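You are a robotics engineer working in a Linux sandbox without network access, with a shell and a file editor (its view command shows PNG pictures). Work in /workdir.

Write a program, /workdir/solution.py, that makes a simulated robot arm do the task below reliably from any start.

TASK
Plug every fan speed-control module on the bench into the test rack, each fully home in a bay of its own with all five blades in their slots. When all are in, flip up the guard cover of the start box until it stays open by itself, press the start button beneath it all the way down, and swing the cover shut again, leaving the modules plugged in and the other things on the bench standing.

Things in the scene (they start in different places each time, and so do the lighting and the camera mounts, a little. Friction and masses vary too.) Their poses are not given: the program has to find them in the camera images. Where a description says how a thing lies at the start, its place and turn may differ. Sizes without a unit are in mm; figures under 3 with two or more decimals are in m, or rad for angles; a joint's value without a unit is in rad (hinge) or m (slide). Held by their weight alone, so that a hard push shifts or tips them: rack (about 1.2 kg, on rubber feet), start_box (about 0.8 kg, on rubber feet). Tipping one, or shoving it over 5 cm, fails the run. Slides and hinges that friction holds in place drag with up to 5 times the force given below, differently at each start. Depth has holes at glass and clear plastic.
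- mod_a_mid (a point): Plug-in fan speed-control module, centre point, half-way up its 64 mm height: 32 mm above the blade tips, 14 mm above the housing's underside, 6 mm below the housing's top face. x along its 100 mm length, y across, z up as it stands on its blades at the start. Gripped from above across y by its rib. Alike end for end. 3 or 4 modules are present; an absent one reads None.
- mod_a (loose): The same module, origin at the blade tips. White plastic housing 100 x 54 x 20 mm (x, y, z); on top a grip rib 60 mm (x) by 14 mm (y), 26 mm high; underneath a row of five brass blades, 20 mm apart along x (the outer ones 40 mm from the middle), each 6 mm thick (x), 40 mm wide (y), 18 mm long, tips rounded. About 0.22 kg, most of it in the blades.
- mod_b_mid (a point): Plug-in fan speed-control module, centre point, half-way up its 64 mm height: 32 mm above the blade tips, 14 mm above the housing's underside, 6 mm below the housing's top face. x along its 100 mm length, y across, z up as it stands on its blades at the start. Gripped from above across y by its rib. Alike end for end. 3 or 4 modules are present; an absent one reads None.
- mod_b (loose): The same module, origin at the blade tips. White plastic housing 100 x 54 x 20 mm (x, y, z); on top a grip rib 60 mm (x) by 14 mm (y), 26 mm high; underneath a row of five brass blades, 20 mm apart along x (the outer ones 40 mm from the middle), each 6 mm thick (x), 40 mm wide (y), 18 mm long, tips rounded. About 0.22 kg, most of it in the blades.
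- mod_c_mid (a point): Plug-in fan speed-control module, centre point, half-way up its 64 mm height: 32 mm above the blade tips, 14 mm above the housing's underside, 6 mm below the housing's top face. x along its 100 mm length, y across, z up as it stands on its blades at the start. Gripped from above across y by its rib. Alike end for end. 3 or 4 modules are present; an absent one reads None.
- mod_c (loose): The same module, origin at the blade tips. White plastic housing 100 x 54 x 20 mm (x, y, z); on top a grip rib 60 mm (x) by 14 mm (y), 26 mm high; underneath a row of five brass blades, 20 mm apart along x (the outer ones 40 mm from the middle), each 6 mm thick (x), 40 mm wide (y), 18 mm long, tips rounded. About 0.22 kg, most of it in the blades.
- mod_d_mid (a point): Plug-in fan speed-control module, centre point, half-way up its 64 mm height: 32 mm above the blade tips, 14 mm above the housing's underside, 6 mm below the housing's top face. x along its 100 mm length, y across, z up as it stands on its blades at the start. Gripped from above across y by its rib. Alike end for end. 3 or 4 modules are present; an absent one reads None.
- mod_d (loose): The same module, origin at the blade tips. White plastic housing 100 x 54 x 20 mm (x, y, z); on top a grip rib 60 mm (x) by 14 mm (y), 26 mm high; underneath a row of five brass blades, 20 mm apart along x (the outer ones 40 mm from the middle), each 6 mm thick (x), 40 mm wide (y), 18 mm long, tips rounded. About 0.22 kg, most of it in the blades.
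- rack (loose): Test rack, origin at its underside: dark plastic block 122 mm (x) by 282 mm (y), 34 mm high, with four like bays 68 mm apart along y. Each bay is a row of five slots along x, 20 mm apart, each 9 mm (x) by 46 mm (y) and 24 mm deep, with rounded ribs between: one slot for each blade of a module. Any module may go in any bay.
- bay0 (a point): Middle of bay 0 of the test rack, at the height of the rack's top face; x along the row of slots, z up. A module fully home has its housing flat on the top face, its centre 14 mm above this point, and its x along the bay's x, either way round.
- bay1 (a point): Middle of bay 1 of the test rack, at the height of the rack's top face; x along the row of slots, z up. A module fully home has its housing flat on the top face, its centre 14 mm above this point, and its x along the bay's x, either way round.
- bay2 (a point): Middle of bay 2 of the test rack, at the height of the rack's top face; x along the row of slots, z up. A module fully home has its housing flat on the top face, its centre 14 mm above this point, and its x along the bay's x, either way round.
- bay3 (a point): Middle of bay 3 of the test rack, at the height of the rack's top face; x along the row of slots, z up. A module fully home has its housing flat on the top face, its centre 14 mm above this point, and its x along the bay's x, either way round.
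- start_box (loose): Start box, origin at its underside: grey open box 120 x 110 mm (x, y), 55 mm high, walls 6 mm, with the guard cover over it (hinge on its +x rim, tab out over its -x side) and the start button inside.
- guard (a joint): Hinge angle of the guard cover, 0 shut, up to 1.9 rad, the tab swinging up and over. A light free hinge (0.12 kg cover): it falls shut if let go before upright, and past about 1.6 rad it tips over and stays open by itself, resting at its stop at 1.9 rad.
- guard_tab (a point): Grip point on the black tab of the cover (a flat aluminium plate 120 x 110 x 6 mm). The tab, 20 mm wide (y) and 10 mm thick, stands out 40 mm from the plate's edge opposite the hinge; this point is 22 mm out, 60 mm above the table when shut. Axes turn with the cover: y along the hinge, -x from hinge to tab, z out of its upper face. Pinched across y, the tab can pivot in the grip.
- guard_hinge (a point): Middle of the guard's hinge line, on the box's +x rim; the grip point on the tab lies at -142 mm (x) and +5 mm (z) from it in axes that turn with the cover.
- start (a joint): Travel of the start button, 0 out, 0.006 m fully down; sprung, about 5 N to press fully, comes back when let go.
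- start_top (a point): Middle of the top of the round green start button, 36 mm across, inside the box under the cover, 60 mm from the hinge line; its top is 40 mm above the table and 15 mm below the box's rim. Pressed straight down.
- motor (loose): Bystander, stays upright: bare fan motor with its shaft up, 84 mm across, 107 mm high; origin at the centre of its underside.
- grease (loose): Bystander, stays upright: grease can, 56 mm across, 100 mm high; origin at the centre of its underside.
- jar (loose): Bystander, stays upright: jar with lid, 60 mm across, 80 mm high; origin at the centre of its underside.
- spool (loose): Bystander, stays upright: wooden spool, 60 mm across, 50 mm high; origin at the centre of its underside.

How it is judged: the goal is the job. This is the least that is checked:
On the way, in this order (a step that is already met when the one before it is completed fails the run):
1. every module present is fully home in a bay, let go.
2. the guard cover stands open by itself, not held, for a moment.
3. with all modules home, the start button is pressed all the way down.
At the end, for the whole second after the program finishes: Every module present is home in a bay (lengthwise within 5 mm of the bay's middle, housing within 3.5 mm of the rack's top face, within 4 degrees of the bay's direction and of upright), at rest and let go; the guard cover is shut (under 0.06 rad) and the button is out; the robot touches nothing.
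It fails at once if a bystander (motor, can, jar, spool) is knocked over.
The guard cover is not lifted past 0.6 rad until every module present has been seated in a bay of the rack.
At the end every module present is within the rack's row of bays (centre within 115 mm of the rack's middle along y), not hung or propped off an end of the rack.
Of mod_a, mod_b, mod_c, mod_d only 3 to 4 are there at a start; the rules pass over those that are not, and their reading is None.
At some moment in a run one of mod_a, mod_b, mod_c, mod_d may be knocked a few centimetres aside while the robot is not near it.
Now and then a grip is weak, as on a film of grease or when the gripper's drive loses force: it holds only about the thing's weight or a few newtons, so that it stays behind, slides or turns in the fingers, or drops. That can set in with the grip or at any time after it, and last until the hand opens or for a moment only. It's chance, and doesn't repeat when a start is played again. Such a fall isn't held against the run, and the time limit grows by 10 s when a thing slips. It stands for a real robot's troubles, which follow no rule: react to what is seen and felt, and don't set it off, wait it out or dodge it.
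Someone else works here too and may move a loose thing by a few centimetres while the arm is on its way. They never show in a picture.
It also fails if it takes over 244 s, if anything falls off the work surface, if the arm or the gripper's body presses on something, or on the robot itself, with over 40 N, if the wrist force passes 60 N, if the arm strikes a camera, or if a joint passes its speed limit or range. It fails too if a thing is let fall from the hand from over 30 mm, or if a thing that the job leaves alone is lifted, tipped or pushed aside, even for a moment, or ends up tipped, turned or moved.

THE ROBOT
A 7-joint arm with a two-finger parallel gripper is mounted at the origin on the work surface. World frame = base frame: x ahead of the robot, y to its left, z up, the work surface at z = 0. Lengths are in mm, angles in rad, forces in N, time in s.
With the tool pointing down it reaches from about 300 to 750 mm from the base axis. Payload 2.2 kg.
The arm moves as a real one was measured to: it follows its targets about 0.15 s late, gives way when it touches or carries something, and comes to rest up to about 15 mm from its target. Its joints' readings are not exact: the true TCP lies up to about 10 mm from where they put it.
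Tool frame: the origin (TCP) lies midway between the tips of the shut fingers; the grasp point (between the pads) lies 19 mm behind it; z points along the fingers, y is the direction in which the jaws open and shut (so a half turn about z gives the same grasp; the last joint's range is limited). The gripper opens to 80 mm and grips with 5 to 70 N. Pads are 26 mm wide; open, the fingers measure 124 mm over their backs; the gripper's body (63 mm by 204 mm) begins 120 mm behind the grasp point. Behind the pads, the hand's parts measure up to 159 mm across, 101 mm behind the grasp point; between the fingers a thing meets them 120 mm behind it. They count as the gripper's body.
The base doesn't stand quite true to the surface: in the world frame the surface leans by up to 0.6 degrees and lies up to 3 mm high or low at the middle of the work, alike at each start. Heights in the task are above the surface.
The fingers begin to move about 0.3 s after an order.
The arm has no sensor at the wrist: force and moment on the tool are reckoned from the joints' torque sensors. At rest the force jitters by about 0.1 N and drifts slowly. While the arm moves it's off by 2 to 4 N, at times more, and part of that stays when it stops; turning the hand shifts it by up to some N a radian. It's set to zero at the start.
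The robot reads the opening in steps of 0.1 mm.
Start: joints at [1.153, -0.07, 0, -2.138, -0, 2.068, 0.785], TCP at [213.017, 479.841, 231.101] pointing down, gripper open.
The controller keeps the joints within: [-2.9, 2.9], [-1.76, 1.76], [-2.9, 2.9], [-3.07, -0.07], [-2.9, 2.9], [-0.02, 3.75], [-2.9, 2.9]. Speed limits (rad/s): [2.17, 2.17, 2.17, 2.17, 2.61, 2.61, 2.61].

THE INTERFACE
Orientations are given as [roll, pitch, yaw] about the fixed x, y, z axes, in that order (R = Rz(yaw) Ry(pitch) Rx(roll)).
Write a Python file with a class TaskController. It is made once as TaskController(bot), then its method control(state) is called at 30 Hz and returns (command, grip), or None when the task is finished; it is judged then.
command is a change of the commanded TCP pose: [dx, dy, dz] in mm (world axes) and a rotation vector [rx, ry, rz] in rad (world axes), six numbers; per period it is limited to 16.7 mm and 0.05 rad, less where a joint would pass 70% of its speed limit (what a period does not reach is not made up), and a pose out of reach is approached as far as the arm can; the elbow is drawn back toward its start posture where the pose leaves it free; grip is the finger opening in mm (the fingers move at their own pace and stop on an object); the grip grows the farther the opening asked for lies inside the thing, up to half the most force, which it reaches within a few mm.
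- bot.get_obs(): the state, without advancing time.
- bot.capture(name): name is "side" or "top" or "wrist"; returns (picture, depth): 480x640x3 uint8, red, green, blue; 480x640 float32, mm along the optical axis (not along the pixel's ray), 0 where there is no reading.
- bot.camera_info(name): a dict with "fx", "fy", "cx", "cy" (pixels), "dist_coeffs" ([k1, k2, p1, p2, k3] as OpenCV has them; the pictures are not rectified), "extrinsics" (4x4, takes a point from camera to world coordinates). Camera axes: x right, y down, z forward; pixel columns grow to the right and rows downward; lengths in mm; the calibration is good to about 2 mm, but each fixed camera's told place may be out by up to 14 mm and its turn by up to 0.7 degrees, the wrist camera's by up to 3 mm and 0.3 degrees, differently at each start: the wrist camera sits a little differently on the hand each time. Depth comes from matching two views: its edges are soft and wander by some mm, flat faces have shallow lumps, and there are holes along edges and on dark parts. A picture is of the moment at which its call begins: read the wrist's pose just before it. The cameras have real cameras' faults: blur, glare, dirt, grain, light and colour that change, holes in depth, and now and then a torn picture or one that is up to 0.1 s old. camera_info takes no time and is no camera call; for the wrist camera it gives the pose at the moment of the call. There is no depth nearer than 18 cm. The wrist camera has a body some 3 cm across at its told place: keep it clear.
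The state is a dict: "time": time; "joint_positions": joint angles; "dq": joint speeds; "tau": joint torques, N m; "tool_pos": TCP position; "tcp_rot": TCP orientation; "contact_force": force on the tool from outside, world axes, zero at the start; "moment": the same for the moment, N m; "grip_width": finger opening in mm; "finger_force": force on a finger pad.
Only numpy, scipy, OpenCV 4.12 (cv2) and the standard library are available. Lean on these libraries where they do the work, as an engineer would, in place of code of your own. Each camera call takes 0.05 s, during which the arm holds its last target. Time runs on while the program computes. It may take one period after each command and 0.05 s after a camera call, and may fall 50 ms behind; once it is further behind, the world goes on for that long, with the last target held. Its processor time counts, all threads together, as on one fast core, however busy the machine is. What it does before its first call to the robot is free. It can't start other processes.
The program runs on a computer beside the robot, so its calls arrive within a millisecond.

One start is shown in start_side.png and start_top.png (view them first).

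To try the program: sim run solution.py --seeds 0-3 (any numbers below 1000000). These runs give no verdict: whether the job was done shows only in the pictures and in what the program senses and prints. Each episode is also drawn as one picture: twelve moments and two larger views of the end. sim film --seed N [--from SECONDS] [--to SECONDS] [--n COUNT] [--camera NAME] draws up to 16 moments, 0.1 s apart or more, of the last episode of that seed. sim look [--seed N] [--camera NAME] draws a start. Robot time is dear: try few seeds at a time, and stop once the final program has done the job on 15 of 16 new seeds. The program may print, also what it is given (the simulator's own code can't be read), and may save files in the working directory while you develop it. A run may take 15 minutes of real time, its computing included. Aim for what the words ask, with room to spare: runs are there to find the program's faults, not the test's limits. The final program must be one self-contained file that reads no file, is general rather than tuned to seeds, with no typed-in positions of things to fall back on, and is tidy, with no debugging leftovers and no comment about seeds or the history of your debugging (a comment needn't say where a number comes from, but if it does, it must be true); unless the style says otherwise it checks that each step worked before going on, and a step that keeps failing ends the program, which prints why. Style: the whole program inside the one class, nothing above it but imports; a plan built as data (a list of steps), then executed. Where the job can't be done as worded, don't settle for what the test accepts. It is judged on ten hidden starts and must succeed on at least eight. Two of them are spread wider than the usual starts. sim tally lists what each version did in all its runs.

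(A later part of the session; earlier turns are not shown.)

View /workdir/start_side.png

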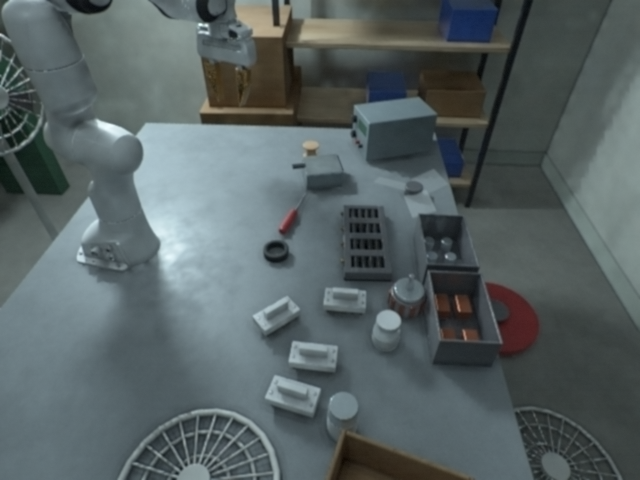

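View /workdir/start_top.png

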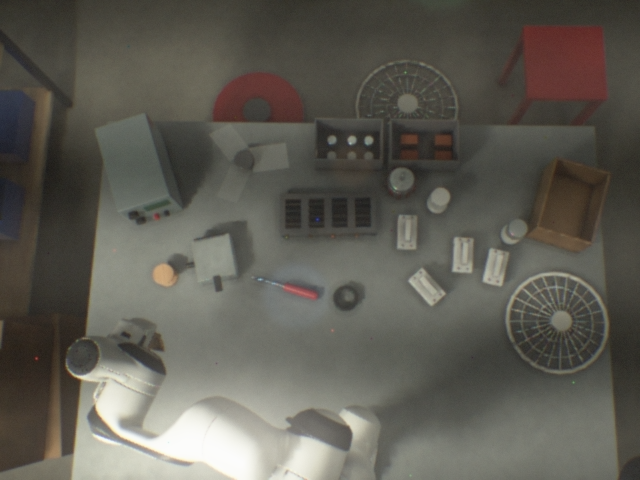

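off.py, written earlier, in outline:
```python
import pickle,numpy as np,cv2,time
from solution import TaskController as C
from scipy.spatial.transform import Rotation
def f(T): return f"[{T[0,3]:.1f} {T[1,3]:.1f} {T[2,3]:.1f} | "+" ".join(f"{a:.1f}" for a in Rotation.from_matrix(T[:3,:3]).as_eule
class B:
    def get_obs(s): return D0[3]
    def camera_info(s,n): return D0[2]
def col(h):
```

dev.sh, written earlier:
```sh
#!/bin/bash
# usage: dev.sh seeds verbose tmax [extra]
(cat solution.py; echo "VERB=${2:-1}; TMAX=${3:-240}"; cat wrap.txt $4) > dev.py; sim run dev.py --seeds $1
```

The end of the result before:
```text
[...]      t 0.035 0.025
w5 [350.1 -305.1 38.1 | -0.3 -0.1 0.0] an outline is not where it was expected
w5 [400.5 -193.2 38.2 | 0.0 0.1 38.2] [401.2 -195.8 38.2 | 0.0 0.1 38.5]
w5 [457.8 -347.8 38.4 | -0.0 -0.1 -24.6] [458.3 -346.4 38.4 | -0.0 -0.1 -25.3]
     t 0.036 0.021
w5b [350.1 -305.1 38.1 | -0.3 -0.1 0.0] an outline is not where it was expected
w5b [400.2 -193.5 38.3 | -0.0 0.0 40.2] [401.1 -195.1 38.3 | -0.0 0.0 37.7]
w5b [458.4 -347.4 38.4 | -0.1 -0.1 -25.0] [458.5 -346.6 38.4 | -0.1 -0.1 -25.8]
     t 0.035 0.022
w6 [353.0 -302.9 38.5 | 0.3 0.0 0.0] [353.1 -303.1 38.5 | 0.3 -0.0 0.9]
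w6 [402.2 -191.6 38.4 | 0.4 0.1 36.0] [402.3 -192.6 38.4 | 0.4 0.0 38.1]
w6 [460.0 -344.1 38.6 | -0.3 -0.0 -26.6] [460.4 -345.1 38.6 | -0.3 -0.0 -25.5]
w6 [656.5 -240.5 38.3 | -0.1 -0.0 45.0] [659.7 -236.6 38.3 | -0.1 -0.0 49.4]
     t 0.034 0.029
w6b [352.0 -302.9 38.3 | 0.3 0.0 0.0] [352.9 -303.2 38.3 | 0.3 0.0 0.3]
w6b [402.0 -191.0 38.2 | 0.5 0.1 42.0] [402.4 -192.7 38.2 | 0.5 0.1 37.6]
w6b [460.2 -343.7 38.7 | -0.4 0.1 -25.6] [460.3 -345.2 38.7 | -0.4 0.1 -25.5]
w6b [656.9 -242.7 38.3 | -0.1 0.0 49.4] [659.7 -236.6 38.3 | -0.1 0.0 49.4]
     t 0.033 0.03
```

```bash
cd /workdir; sim tally; time ./dev.sh 1 1 200
```

```text
version 1, probe.py: 2 runs, on seeds 1-2; peak wrist force 2 N, highest fall 0 mm, largest shift of a thing to be left alone 0 mm
The program as it stands hasn't run.
seed 1: ran (111.98 s, 1.1 s of it while the program computed)
  peaks (forces smoothed over 0.04 s; joint_speed as a share of its limit): {'wrist_N': 10.48, 'joint_speed': 0.48}; upsets: ['mod_c knocked at 35.9 s']
  printed:
      14.7 s  survey the bench: done
       18.7 v7 mod [677.9 -115.1 38.0 | -0.1 0.2 0.0] [680.1 -114.3 38.2 | 0.0 0.0 1.1]
       20.7 v7 settle 1.0 [-0.4 -1.3 -0.5] [-0.4  0.1 -0.2]
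       22.3 v8 settle 0.4 [-0.9  0.1 -0.4] [0.1 0.5 0.1]
       24.3 v9 held [-1.7 2.6 -5.2 | -0.0 0.2 0.0] 11.8 35.0
       27.0 v10 held [-1.9 2.4 -5.3 | -0.0 0.1 0.0] 11.8 35.0
       27.0 v10 rack [669.2 134.9 34.0 | 0.0 0.0 1.6]
       28.1 v11 held [-1.8 2.5 -5.2 | -0.0 0.3 -0.0] 11.8 35.0
       28.1 v11 rack [669.2 134.5 34.0 | 0.0 0.0 1.6]
       30.7 v11 settle 2.0 [ 0.9  0.4 -0.4] [-0.  0. -0.]
       31.0 v12 held [-1.8 2.3 -5.3 | -0.0 0.1 -0.0] 11.8 35.0
       31.0 v12 rack [669.3 135.1 34.0 | 0.0 0.0 1.5]
       32.4 v12 settle 1.2 [ 0.   0.  -0.4] [-0.1  0.2 -0. ]
       34.3 v12 push 11.2 above -0.4 [ 0.6  0.5 12.8]
      37.0 s  plug in module 1, try 1: an outline is not where it was expected
       42.5 v15 mod [528.8 -122.2 37.8 | 0.0 -0.0 -84.8] [535.0 -126.2 38.1 | 0.0 0.0 -82.8]
       44.9 v15 settle 1.4 [-1.4 -0.6 -0. ] [-0.2  0.5 -0. ]
       48.1 v16 settle 2.0 [-2.8  0.7 -0. ] [0.1 0.4 0. ]
       49.9 v17 held [-1.2 2.4 -4.7 | -0.0 -0.7 0.0] 11.5 35.0
      53.3 s  plug in module 1, try 2: an outline is not where it was expected
       56.2 v18 push 8.2 above 19.8 [-3.   0.7 -5.2]
       60.6 v20 mod [542.5 -138.3 38.0 | 0.1 -0.1 -81.0] [543.9 -136.6 38.0 | 0.0 0.0 -80.7]
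       62.5 v20 settle 0.9 [-0.4 -0.2 -0.4] [-0.   0.1 -0.3]
       65.4 v21 settle 1.7 [-0.7 -0.3  0.9] [-0.1  0.2  0.1]
       67.5 v22 held [-0.3 2.5 -4.4 | -0.0 -0.6 -0.0] 11.5 35.0
      70.9 s  plug in module 1, try 3: an outline is not where it was expected
       73.8 v23 push 7.8 above 19.9 [-2.9  1.1 -5.1]
       78.1 v25 mod [552.2 -149.0 38.1 | -0.1 0.0 -78.7] [553.8 -146.9 38.1 | 0.0 0.0 -79.4]
       80.0 v25 settle 0.9 [-0.1 -0.3 -0.4] [-0.1  0.  -0.3]
       82.8 v26 settle 1.7 [-0.7 -0.2  0.8] [-0.   0.2  0.1]
       84.6 v27 held [-0.9 2.3 -4.7 | -0.0 -0.7 0.0] 11.5 35.0
      87.9 s  plug in module 1, try 4: an outline is not where it was expected
       90.8 v28 push 6.9 above 20.0 [-2.7  1.1 -5. ]
       95.0 v30 mod [561.3 -158.1 38.0 | -0.2 -0.0 -77.7] [562.4 -157.0 38.0 | 0.0 0.0 -77.9]
       96.9 v30 settle 0.9 [ 0.2 -0.4 -0.6] [-0.1 -0.  -0.3]
       99.8 v31 settle 1.7 [-0.7 -0.1  0.7] [-0.   0.2  0.1]
       101.6 v32 held [-0.7 2.4 -10.9 | 0.0 -0.5 0.0] 11.0 35.0
     104.9 s  plug in module 1, try 5: an outline is not where it was expected
       107.7 v33 push 7.5 above 20.1 [-2.6  1.1 -4.9]
    Stopping: could not plug in module 1: an outline is not where it was expected
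    d/r669_16981.pk count 4 tip [0.  2.3 0.8]
seed 1 drawn, picture: /workdir/pics/film_3_1.png
1 run

real	3m54.494s
user	0m0.047s
sys	0m0.008s
```

```bash
cd /workdir; cat > show.py <<'E'
from off import *
import sys
V,L,T,H=pickle.load(open(sys.argv[1],'rb')); c=C(B()); out=[]
for k in map(int,sys.argv[2:]):
    v=replay(c,V[k]); z=(c.rays*v.depth[...,None])@v.camera[2,:3]+v.camera[2,3]; z[v.depth==0]=np.nan
    out.append(np.vstack([cv2.imdecode(V[k]['rgb'],1),col(z)[::-1,::-1]]))
cv2.imwrite('m.png',np.hstack(out)); cv2.imwrite('h.png',col(H))
E
cat > tr.py <<'E'
from off import *
import sys
V,L,T,H=pickle.load(open(sys.argv[1],'rb')); a,b=map(float,sys.argv[2:4]); n=int(sys.argv[4])
np.set_printoptions(precision=1,formatter={'float':lambda x:f'{x:5.1f}'})
for st,t,h,tr,g in L[::n]:
    if a<=st['time']<=b:
        e=C.difference(h,t); print(f"{st['time']:.2f}",t[:3,3],e[:3],np.degrees(e[3:]),'trim',tr[:3],np.degrees(tr[3:]),'F',st['contact_force'],f"{g:.1f} {st['grip_width']:.1f} {st['finger_force']:.1f}")
E
python3 show.py d/r669*.pk 12 13 18; python3 tr.py d/r669*.pk 43 49 4;  python3 tr.py d/r669*.pk 28 36 4
```

View /workdir/m.png

View /workdir/h.png

```text
43.10 [535.0 -126.2 117.5] [-10.7   7.3   8.0] [ -0.5  -0.6  -1.0] trim [  4.5  -2.1  -0.1] [  0.1  -1.5   0.7] F [ -5.5   4.7   0.2] 30.0 30.0 0.0
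43.23 [535.0 -126.2 105.5] [ -7.9  -4.2  11.9] [ -0.7  -0.5  -0.3] trim [  7.4  -1.2  -0.5] [  0.3  -1.3   0.8] F [ -5.8   4.4  -0.0] 30.0 30.0 0.0
43.37 [535.0 -126.2  87.6] [ -3.7  -3.7  23.5] [ -0.7  -0.3   0.1] trim [  8.5  -0.3  -0.5] [  0.4  -1.3   0.8] F [ -4.2   4.0   1.3] 30.0 30.0 0.0
43.50 [535.0 -126.2  75.7] [ -1.8  -0.6  21.0] [ -0.5  -0.0   0.4] trim [  9.0   0.0  -1.3] [  0.5  -1.3   0.8] F [ -2.7   4.4   1.0] 30.0 30.0 0.0
43.63 [535.0 -126.2  75.1] [ -0.5  -0.1   3.1] [ -0.4   0.3   0.4] trim [  9.3   0.0  -2.2] [  0.7  -1.3   0.6] F [ -4.4   4.1  -1.0] 30.0 30.0 0.0
43.77 [535.0 -126.2  75.1] [  0.3  -1.0  -6.8] [ -0.4   0.3   0.3] trim [  9.3   0.3  -0.5] [  0.9  -1.4   0.5] F [ -4.1   3.6  -1.4] 30.0 30.0 0.0
43.90 [535.0 -126.2  75.1] [  2.6  -1.9  -5.6] [ -0.3   0.0   0.2] trim [  8.7   0.9   2.1] [  1.0  -1.5   0.4] F [ -4.2   3.4   0.3] 30.0 30.0 0.0
44.03 [535.0 -126.2  75.1] [  5.2  -2.1  -3.2] [ -0.2  -0.3   0.1] trim [  6.9   1.8   3.7] [  1.1  -1.4   0.4] F [ -5.0   3.6   0.4] 30.0 30.0 0.0
44.17 [535.0 -126.2  75.1] [  6.2  -1.7  -1.3] [ -0.1  -0.5   0.1] trim [  4.6   2.5   4.4] [  1.1  -1.2   0.4] F [ -4.6   3.8   0.4] 30.0 30.0 0.0
44.30 [535.0 -126.2  75.1] [  6.9  -1.4   0.1] [ -0.1  -0.7   0.1] trim [  1.9   3.1   4.6] [  1.2  -1.0   0.3] F [ -4.6   4.2  -0.7] 30.0 30.0 0.0
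44.43 [535.0 -126.2  75.1] [  6.7  -1.2   0.4] [ -0.1  -0.7   0.1] trim [ -0.8   3.7   4.4] [  1.2  -0.7   0.3] F [ -4.8   4.4  -0.4] 30.0 30.0 0.0
44.57 [535.0 -126.2  75.1] [  4.9  -0.7  -0.3] [  0.0  -0.6   0.0] trim [ -3.1   4.0   4.4] [  1.2  -0.4   0.3] F [ -3.9   3.4  -1.2] 30.0 30.0 0.0
44.70 [535.0 -126.2  75.1] [  3.1  -0.1  -0.6] [  0.1  -0.5   0.0] trim [ -4.6   4.2   4.7] [  1.2  -0.2   0.3] F [ -3.7   3.8  -1.9] 30.0 30.0 0.0
44.83 [535.0 -126.2  75.1] [  2.0   0.4  -0.3] [  0.1  -0.5   0.0] trim [ -5.5   4.1   4.8] [  1.1  -0.0   0.3] F [ -3.9   3.7  -1.8] 30.0 30.0 0.0
44.97 [535.0 -126.2  75.1] [  1.2   0.7   0.1] [  0.2  -0.4   0.0] trim [ -6.2   3.8   4.9] [  1.1   0.2   0.3] F [ -3.7   3.3  -1.1] 30.0 30.0 0.0
45.10 [535.0 -126.2  75.1] [  0.5   1.0   0.2] [  0.3  -0.3   0.0] trim [ -6.4   3.5   4.8] [  1.0   0.3   0.2] F [ -4.1   3.3  -1.1] 30.0 30.0 0.0
45.23 [535.0 -126.2  74.9] [ -0.1   1.3   0.4] [  0.2  -0.2   0.0] trim [ -6.5   3.0   4.7] [  0.9   0.4   0.2] F [ -4.1   3.4  -0.7] 30.0 30.0 0.0
45.42 [534.8 -126.2  71.7] [ -0.4   1.5   3.5] [  0.3  -0.2   0.0] trim [ -6.3   2.4   4.7] [  0.8   0.5   0.2] F [ -3.4   3.5  -0.5] 30.0 30.0 0.0
45.55 [534.6 -126.2  65.4] [ -0.7   1.3   9.4] [  0.3  -0.1   0.0] trim [ -6.0   1.9   4.3] [  0.7   0.5   0.2] F [ -3.3   3.6  -0.3] 30.0 30.0 0.0
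45.68 [534.2 -126.3  57.7] [ -3.4   1.9  14.7] [  0.4   0.2   0.1] trim [ -5.2   1.4   3.0] [  0.6   0.5   0.2] F [ -3.7   3.3   0.4] 30.0 30.0 0.0
45.82 [533.9 -126.3  50.2] [ -7.6   2.9  15.7] [  0.6   1.0   0.1] trim [ -3.1   0.6   1.0] [  0.4   0.3   0.2] F [ -3.9   3.5   1.1] 30.0 30.0 0.0
45.95 [533.7 -126.3  44.6] [ -9.3   3.2  12.2] [  0.6   1.5   0.1] trim [  0.1  -0.4  -0.9] [  0.2  -0.1   0.2] F [ -5.3   4.9   1.7] 30.0 30.0 0.0
46.08 [533.6 -126.3  42.3] [ -7.7   2.3   4.7] [  0.5   1.3   0.1] trim [  3.3  -1.4  -1.9] [ -0.0  -0.7   0.2] F [ -6.4   5.1  -0.4] 30.0 30.0 0.0
46.22 [533.6 -126.3  42.3] [ -4.6   1.2  -2.1] [  0.3   0.8   0.1] trim [  5.7  -2.1  -1.5] [ -0.2  -1.1   0.1] F [ -5.3   3.6  -0.5] 30.0 30.0 0.0
46.35 [533.6 -126.3  42.3] [ -1.6   0.6  -3.3] [  0.2   0.3   0.2] trim [  6.7  -2.4  -0.2] [ -0.3  -1.3   0.0] F [ -5.2   3.7   1.2] 30.0 30.0 0.0
46.48 [533.6 -126.3  42.3] [  0.4   0.3  -2.6] [  0.1  -0.1   0.2] trim [  6.8  -2.5   0.9] [ -0.3  -1.3  -0.0] F [ -5.3   4.3   0.9] 30.0 30.0 0.0
46.62 [533.6 -126.3  42.3] [  1.1   0.0  -2.2] [  0.1  -0.2   0.2] trim [  6.5  -2.6   1.9] [ -0.3  -1.2  -0.1] F [ -5.4   3.6   0.3] 30.0 30.0 0.0
46.75 [533.6 -126.3  42.3] [  1.7  -0.3  -1.8] [  0.0  -0.2   0.3] trim [  5.9  -2.5   2.6] [ -0.4  -1.1  -0.2] F [ -5.0   4.0   0.5] 30.0 30.0 0.0
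46.88 [533.6 -126.3  42.3] [  2.0  -0.5  -1.5] [ -0.0  -0.3   0.3] trim [  5.1  -2.4   3.3] [ -0.4  -1.0  -0.3] F [ -4.7   4.0   0.3] 30.0 30.0 0.0
47.02 [533.6 -126.3  42.3] [  2.1  -0.5  -1.4] [ -0.0  -0.3   0.3] trim [  4.2  -2.2   3.9] [ -0.4  -0.9  -0.5] F [ -4.8   4.2   0.4] 30.0 30.0 0.0
47.15 [533.6 -126.3  42.3] [  2.3  -0.6  -1.1] [ -0.0  -0.3   0.4] trim [  3.4  -1.9   4.4] [ -0.3  -0.8  -0.6] F [ -4.9   4.2   0.3] 30.0 30.0 0.0
47.28 [533.6 -126.3  42.3] [  2.6  -0.6  -0.5] [ -0.0  -0.4   0.4] trim [  2.4  -1.7   4.7] [ -0.3  -0.7  -0.7] F [ -4.9   4.3  -0.2] 30.0 30.0 0.0
47.42 [533.6 -126.3  42.3] [  2.9  -0.7  -0.0] [ -0.1  -0.4   0.3] trim [  1.2  -1.4   4.7] [ -0.3  -0.5  -0.9] F [ -5.2   3.7  -0.2] 30.0 30.0 0.0
47.55 [533.6 -126.3  42.3] [  2.9  -0.6   0.1] [ -0.1  -0.4   0.2] trim [  0.1  -1.2   4.7] [ -0.3  -0.4  -1.0] F [ -5.2   3.7  -0.0] 30.0 30.0 0.0
47.68 [533.6 -126.3  42.3] [  2.9  -0.6   0.1] [ -0.1  -0.4   0.1] trim [ -1.1  -0.9   4.7] [ -0.2  -0.2  -1.0] F [ -5.0   3.7  -0.0] 30.0 30.0 0.0
47.82 [533.6 -126.3  42.3] [  2.9  -0.6   0.1] [ -0.1  -0.4  -0.0] trim [ -2.2  -0.7   4.7] [ -0.2  -0.0  -1.0] F [ -4.7   3.6   0.1] 30.0 30.0 0.0
47.95 [533.6 -126.3  42.3] [  2.9  -0.7   0.1] [ -0.1  -0.4  -0.0] trim [ -3.4  -0.4   4.6] [ -0.2   0.1  -1.0] F [ -4.8   3.9   0.1] 30.0 30.0 0.0
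48.08 [533.6 -126.3  42.3] [  2.8  -0.7   0.0] [ -0.1  -0.4  -0.0] trim [ -4.5  -0.2   4.6] [ -0.1   0.3  -1.0] F [ -4.6   3.9   0.2] 30.0 30.0 0.0
48.22 [533.6 -126.3  42.3] [  2.6  -0.6  -0.2] [ -0.1  -0.4  -0.0] trim [ -5.6   0.1   4.6] [ -0.1   0.4  -1.0] F [ -4.2   3.8   0.3] 0.0 30.0 0.0
48.35 [533.6 -126.3  42.3] [  1.8  -0.4  -0.6] [ -0.1  -0.3  -0.0] trim [ -6.5   0.3   4.8] [ -0.1   0.6  -1.0] F [ -4.1   3.9   0.6] 0.0 30.0 0.0
48.48 [533.6 -126.3  42.3] [  1.0  -0.2  -0.6] [ -0.0  -0.1  -0.0] trim [ -7.0   0.4   5.1] [ -0.1   0.7  -0.9] F [ -3.8   4.0   0.6] 0.0 26.6 0.0
48.62 [533.6 -126.3  42.3] [  0.3  -0.1  -0.2] [ -0.0  -0.0   0.0] trim [ -7.3   0.4   5.2] [ -0.1   0.7  -0.9] F [ -4.9   4.0   0.9] 0.0 14.2 0.5
48.75 [533.6 -126.3  42.8] [ -0.1   0.0  -0.7] [  0.0   0.0   0.0] trim [ -7.3   0.4   5.3] [ -0.1   0.7  -1.0] F [ -3.8   4.2  -0.3] 0.0 11.8 35.0
48.88 [533.6 -126.3  51.7] [ -0.1   0.0  -9.6] [  0.0   0.0   0.0] trim [ -7.2   0.4   5.4] [ -0.1   0.7  -1.0] F [ -3.7   4.1  -1.2] 0.0 11.5 35.0
28.12 [668.3 234.5 104.7] [  1.1  -0.0  -0.3] [ -0.1   0.0  -0.3] trim [ -0.9   2.2   4.4] [  0.1   1.2  -1.5] F [ -2.6   0.6  -2.4] 0.0 11.8 35.0
28.37 [668.2 234.3  99.9] [  0.9   0.5   4.5] [ -0.0   0.1  -0.3] trim [ -1.2   2.0   4.7] [  0.1   1.2  -1.4] F [ -2.2   0.4  -2.7] 0.0 11.8 35.0
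28.50 [668.2 234.1  92.2] [  0.7   0.6  11.3] [ -0.1   0.2  -0.3] trim [ -1.5   1.9   4.4] [  0.1   1.2  -1.3] F [ -2.3   0.3  -1.8] 0.0 11.8 35.0
28.63 [668.1 234.0  86.2] [ -1.0   0.1  11.6] [ -0.2   0.7  -0.3] trim [ -1.4   1.8   3.3] [  0.2   1.0  -1.2] F [ -2.7   0.6  -2.4] 0.0 11.8 35.0
28.77 [668.1 233.9  85.2] [ -3.7  -1.0   3.4] [ -0.5   1.4  -0.3] trim [ -0.3   2.1   2.4] [  0.3   0.6  -1.0] F [ -2.2   0.4  -3.1] 0.0 11.8 35.0
28.90 [668.1 233.9  85.2] [ -4.5  -1.4  -2.0] [ -0.6   1.7  -0.3] trim [  1.5   2.7   2.7] [  0.6  -0.1  -0.9] F [ -2.7   1.3  -3.6] 0.0 11.8 35.0
29.03 [668.1 233.9  85.2] [ -1.6  -0.4  -1.7] [ -0.4   1.1  -0.3] trim [  2.6   3.0   3.5] [  0.8  -0.6  -0.8] F [ -2.5   1.4  -2.7] 0.0 11.8 35.0
29.17 [668.1 233.9  85.2] [  1.4   0.8  -1.3] [ -0.2   0.5  -0.3] trim [  2.5   2.9   4.1] [  0.9  -0.9  -0.6] F [ -2.2   2.0  -3.2] 0.0 11.8 35.0
29.30 [668.1 233.9  85.2] [  2.8   1.3  -2.2] [ -0.1   0.2  -0.3] trim [  1.5   2.4   4.8] [  1.0  -1.0  -0.5] F [ -3.3   1.5  -2.9] 0.0 11.8 35.0
29.43 [668.1 233.9  85.2] [  3.2   1.2  -2.8] [ -0.0  -0.0  -0.3] trim [  0.3   1.9   5.8] [  1.0  -1.0  -0.4] F [ -3.2   1.1  -2.9] 0.0 11.8 35.0
29.57 [668.1 233.9  85.2] [  2.5   0.9  -2.1] [ -0.0  -0.1  -0.3] trim [ -0.9   1.5   6.8] [  1.0  -1.0  -0.3] F [ -2.5   1.3  -2.5] 0.0 11.8 35.0
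29.70 [668.1 233.9  85.2] [  1.3   0.4  -0.4] [ -0.0  -0.1  -0.3] trim [ -1.6   1.3   7.2] [  1.0  -1.0  -0.1] F [ -2.6   0.9  -2.8] 0.0 11.8 35.0
29.83 [668.1 233.9  85.2] [  0.1  -0.0   0.8] [ -0.0  -0.1  -0.3] trim [ -1.8   1.2   7.1] [  1.0  -0.9   0.0] F [ -2.9   0.5  -3.1] 0.0 11.8 35.0
29.97 [668.1 233.9  85.2] [ -0.8  -0.4   0.8] [ -0.1  -0.0  -0.4] trim [ -1.6   1.3   6.7] [  1.0  -0.9   0.1] F [ -2.8   0.7  -3.0] 0.0 11.8 35.0
30.10 [668.1 233.9  85.2] [ -1.1  -0.5   0.4] [ -0.1  -0.0  -0.4] trim [ -1.2   1.5   6.5] [  1.1  -0.9   0.3] F [ -3.3   0.3  -2.7] 0.0 11.8 35.0
30.23 [668.1 233.9  85.2] [ -1.1  -0.5   0.3] [ -0.0  -0.0  -0.3] trim [ -0.7   1.7   6.4] [  1.1  -0.9   0.4] F [ -3.0   0.8  -2.9] 0.0 11.8 35.0
30.37 [668.1 233.9  85.2] [ -1.0  -0.4   0.3] [ -0.0  -0.0  -0.2] trim [ -0.3   1.9   6.2] [  1.1  -0.9   0.5] F [ -3.1   0.8  -2.9] 0.0 11.8 35.0
30.50 [668.1 233.9  85.2] [ -0.9  -0.4   0.4] [  0.0  -0.0  -0.1] trim [  0.1   2.0   6.1] [  1.1  -0.9   0.6] F [ -2.8   1.3  -2.9] 0.0 11.8 35.0
30.63 [668.1 233.9  85.2] [ -0.9  -0.4   0.4] [  0.0  -0.0  -0.0] trim [  0.4   2.2   6.0] [  1.1  -0.9   0.6] F [ -2.8   1.1  -3.1] 0.0 11.8 35.0
30.77 [668.1 233.9  85.2] [ -0.9  -0.3   0.4] [  0.0  -0.0   0.0] trim [  0.8   2.3   5.8] [  1.1  -0.9   0.6] F [ -2.9   1.4  -3.1] 0.0 11.8 35.0
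30.90 [668.1 233.9  85.2] [ -0.9  -0.3   0.3] [  0.0  -0.0   0.0] trim [  1.2   2.5   5.7] [  1.1  -0.9   0.6] F [ -2.8   1.3  -3.1] 0.0 11.8 35.0
31.03 [668.2 234.0  84.8] [ -1.0  -0.4   0.8] [ -0.0  -0.1   0.0] trim [  1.6   2.6   5.5] [  1.1  -0.9   0.6] F [ -2.8   1.2  -3.0] 0.0 11.8 35.0
31.22 [668.5 234.8  81.3] [ -1.3  -1.2   4.3] [ -0.0  -0.2   0.1] trim [  1.9   2.7   5.4] [  1.1  -0.8   0.5] F [ -2.8   1.3  -2.9] 0.0 11.8 35.0
31.35 [668.5 234.8  81.3] [ -1.5  -0.9   4.0] [  0.0  -0.2   0.1] trim [  2.4   3.0   4.5] [  1.1  -0.8   0.5] F [ -2.8   0.8  -2.9] 0.0 11.8 35.0
31.48 [668.5 234.8  81.3] [ -2.0  -0.7   2.7] [  0.0  -0.1   0.1] trim [  3.1   3.3   3.2] [  1.1  -0.8   0.5] F [ -2.9   0.3  -2.5] 0.0 11.8 35.0
31.62 [668.5 234.8  81.3] [ -2.4  -0.8   1.1] [  0.0   0.0   0.1] trim [  4.0   3.6   2.6] [  1.1  -0.8   0.5] F [ -3.8   0.6  -2.0] 0.0 11.8 35.0
31.75 [668.5 234.8  81.3] [ -2.2  -0.8  -0.1] [  0.0   0.0   0.0] trim [  4.9   3.9   2.5] [  1.1  -0.8   0.4] F [ -3.9   0.6  -2.6] 0.0 11.8 35.0
31.88 [668.5 234.8  81.3] [ -1.9  -0.8  -0.6] [  0.0  -0.0   0.0] trim [  5.7   4.3   2.6] [  1.1  -0.8   0.4] F [ -4.4   0.7  -2.5] 0.0 11.8 35.0
32.02 [668.5 234.8  81.3] [ -1.7  -0.6  -0.5] [  0.0  -0.1   0.0] trim [  6.4   4.5   2.9] [  1.0  -0.8   0.4] F [ -4.1   1.1  -2.4] 0.0 11.8 35.0
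32.15 [668.5 234.8  81.3] [ -1.5  -0.6  -0.4] [  0.0  -0.1   0.0] trim [  7.1   4.8   3.0] [  1.0  -0.7   0.4] F [ -4.4   0.8  -2.5] 0.0 11.8 35.0
32.28 [668.5 234.8  81.3] [ -0.9  -0.4   0.1] [  0.1  -0.1   0.0] trim [  7.5   4.9   3.1] [  1.0  -0.7   0.4] F [ -4.2   0.5  -2.5] 0.0 11.8 35.0
32.42 [668.5 234.8  80.5] [ -0.0  -0.0   1.2] [  0.1  -0.2   0.0] trim [  7.7   5.0   3.0] [  1.0  -0.6   0.4] F [ -4.5   1.0  -2.1] 0.0 11.8 35.0
32.55 [668.5 234.8  77.2] [  0.6   0.2   4.1] [  0.1  -0.2  -0.0] trim [  7.7   5.0   3.0] [  1.0  -0.6   0.4] F [ -4.7   0.7  -1.9] 0.0 11.8 35.0
32.68 [668.5 234.8  73.8] [ -0.1  -0.0   5.0] [  0.0  -0.1  -0.0] trim [  7.7   5.0   3.0] [  1.0  -0.6   0.4] F [ -4.1   0.6  -1.1] 0.0 11.8 35.0
32.82 [668.5 234.8  70.5] [ -0.6  -0.1   4.5] [ -0.0   0.1   0.0] trim [  7.7   5.0   3.0] [  1.0  -0.6   0.4] F [ -3.9   1.1  -2.2] 0.0 11.8 35.0
32.95 [668.5 234.8  67.2] [ -0.3  -0.1   4.2] [ -0.0   0.1  -0.0] trim [  7.7   5.0   3.0] [  1.0  -0.6   0.4] F [ -3.7   0.4  -1.4] 0.0 11.8 35.0
33.08 [668.5 234.8  63.8] [ -0.1   0.1   4.3] [ -0.0   0.1  -0.0] trim [  7.7   5.0   3.0] [  1.0  -0.6   0.4] F [ -4.2   0.2  -1.5] 0.0 11.8 35.0
33.22 [668.5 234.8  60.5] [  0.1   0.2   4.5] [ -0.0   0.1  -0.0] trim [  7.7   5.0   3.0] [  1.0  -0.6   0.4] F [ -4.0   0.1  -1.4] 0.0 11.8 35.0
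33.35 [668.5 234.8  57.2] [  0.3   0.3   4.6] [ -0.0   0.1  -0.0] trim [  7.7   5.0   3.0] [  1.0  -0.6   0.4] F [ -3.8   0.1  -1.7] 0.0 11.8 35.0
33.48 [668.5 234.8  53.8] [  0.6   0.5   5.5] [  0.0   0.1  -0.0] trim [  7.7   5.0   3.0] [  1.0  -0.6   0.4] F [ -4.2   0.2  -0.7] 0.0 11.8 35.0
33.62 [668.5 234.8  50.9] [  0.7   0.5   8.3] [  0.0   0.1  -0.0] trim [  7.7   5.0   3.0] [  1.0  -0.6   0.4] F [ -5.5  -0.1   2.9] 0.0 11.8 35.0
33.75 [668.5 234.8  49.3] [  0.7   0.5   9.8] [ -0.0   0.1  -0.0] trim [  7.7   5.0   3.0] [  1.0  -0.6   0.4] F [ -6.0  -0.3   5.0] 0.0 11.8 35.0
33.88 [668.5 234.8  47.7] [  0.7   0.5  11.4] [ -0.0   0.1  -0.0] trim [  7.7   5.0   3.0] [  1.0  -0.6   0.4] F [ -6.4  -0.5   6.3] 0.0 11.8 35.0
34.02 [668.5 234.8  46.1] [  0.7   0.5  12.9] [ -0.0   0.1  -0.0] trim [  7.7   5.0   3.0] [  1.0  -0.6   0.4] F [ -6.7  -0.6   7.7] 0.0 11.8 35.0
34.15 [668.5 234.8  46.1] [  0.6   0.5  12.8] [ -0.0   0.1  -0.0] trim [  7.7   5.0   3.0] [  1.0  -0.6   0.4] F [ -6.9  -0.7   8.9] 0.0 11.8 35.0
34.28 [668.5 234.8  46.1] [  0.6   0.5  12.8] [ -0.0   0.1  -0.0] trim [  7.7   5.0   3.0] [  1.0  -0.6   0.4] F [ -6.9  -0.7   9.0] 0.0 11.8 35.0
34.42 [668.5 234.8  46.1] [  0.6   0.5  12.8] [ -0.0   0.1  -0.0] trim [  7.7   5.0   3.0] [  1.0  -0.6   0.4] F [ -7.0  -0.7   9.1] 30.0 11.8 35.0
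34.55 [668.5 234.8  46.1] [  0.6   0.5  12.8] [ -0.0   0.1  -0.0] trim [  7.7   5.0   3.0] [  1.0  -0.6   0.4] F [ -7.0  -0.7   9.1] 30.0 11.8 35.0
34.68 [668.5 234.8  46.1] [  0.8   0.6  12.2] [  0.0   0.1  -0.0] trim [  7.7   5.0   3.0] [  1.0  -0.6   0.4] F [ -4.7   0.1   1.6] 30.0 15.4 0.0
34.82 [668.5 234.8  46.1] [  1.7   1.2   6.3] [  0.1   0.0  -0.0] trim [  7.7   5.0   3.0] [  1.0  -0.6   0.4] F [ -6.9  -0.2  14.9] 30.0 27.1 8.8
34.95 [668.5 234.8  46.1] [  2.5   2.3   7.1] [  0.2  -0.1  -0.0] trim [  7.7   5.0   3.0] [  1.0  -0.6   0.4] F [ -3.6   0.2   4.6] 30.0 29.9 2.5
35.08 [668.5 234.8  48.0] [  2.5   2.3   5.3] [  0.2  -0.1  -0.1] trim [  7.7   5.0   3.0] [  1.0  -0.6   0.4] F [ -3.6   0.5   4.6] 30.0 30.0 2.4
35.22 [668.5 234.8  53.2] [  2.6   2.4   0.1] [  0.2  -0.1  -0.1] trim [  7.7   5.0   3.0] [  1.0  -0.6   0.4] F [ -4.1   0.6   4.0] 30.0 30.0 2.0
35.35 [668.5 234.8  61.3] [  3.2   2.4  -7.4] [  0.2  -0.2  -0.1] trim [  6.6   4.1   2.8] [  0.9  -0.6   0.4] F [ -3.3   0.2   0.1] 30.0 30.0 0.1
35.48 [668.5 234.8  79.1] [  5.3   2.2 -23.1] [  0.3  -0.4  -0.1] trim [  5.6   3.5   2.9] [  0.9  -0.5   0.4] F [ -4.0   0.3  -0.9] 30.0 30.0 0.0
35.62 [668.5 234.8  96.9] [ 11.4   3.9 -29.2] [  0.6  -1.4  -0.2] trim [  4.1   3.0   3.8] [  0.8  -0.3   0.5] F [ -2.7   0.0  -1.9] 30.0 30.0 0.0
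35.75 [668.5 234.8 105.0] [ 13.5   4.5 -15.9] [  0.7  -1.9  -0.2] trim [  0.9   1.9   5.0] [  0.6   0.1   0.5] F [ -3.4   0.0   0.0] 30.0 30.0 0.0
35.88 [665.7 228.3 111.1] [ 12.8   9.6  -3.5] [  0.6  -1.7  -0.1] trim [ -3.1   0.6   4.9] [  0.4   0.7   0.6] F [ -3.3   0.3   0.7] 30.0 30.0 0.0
```

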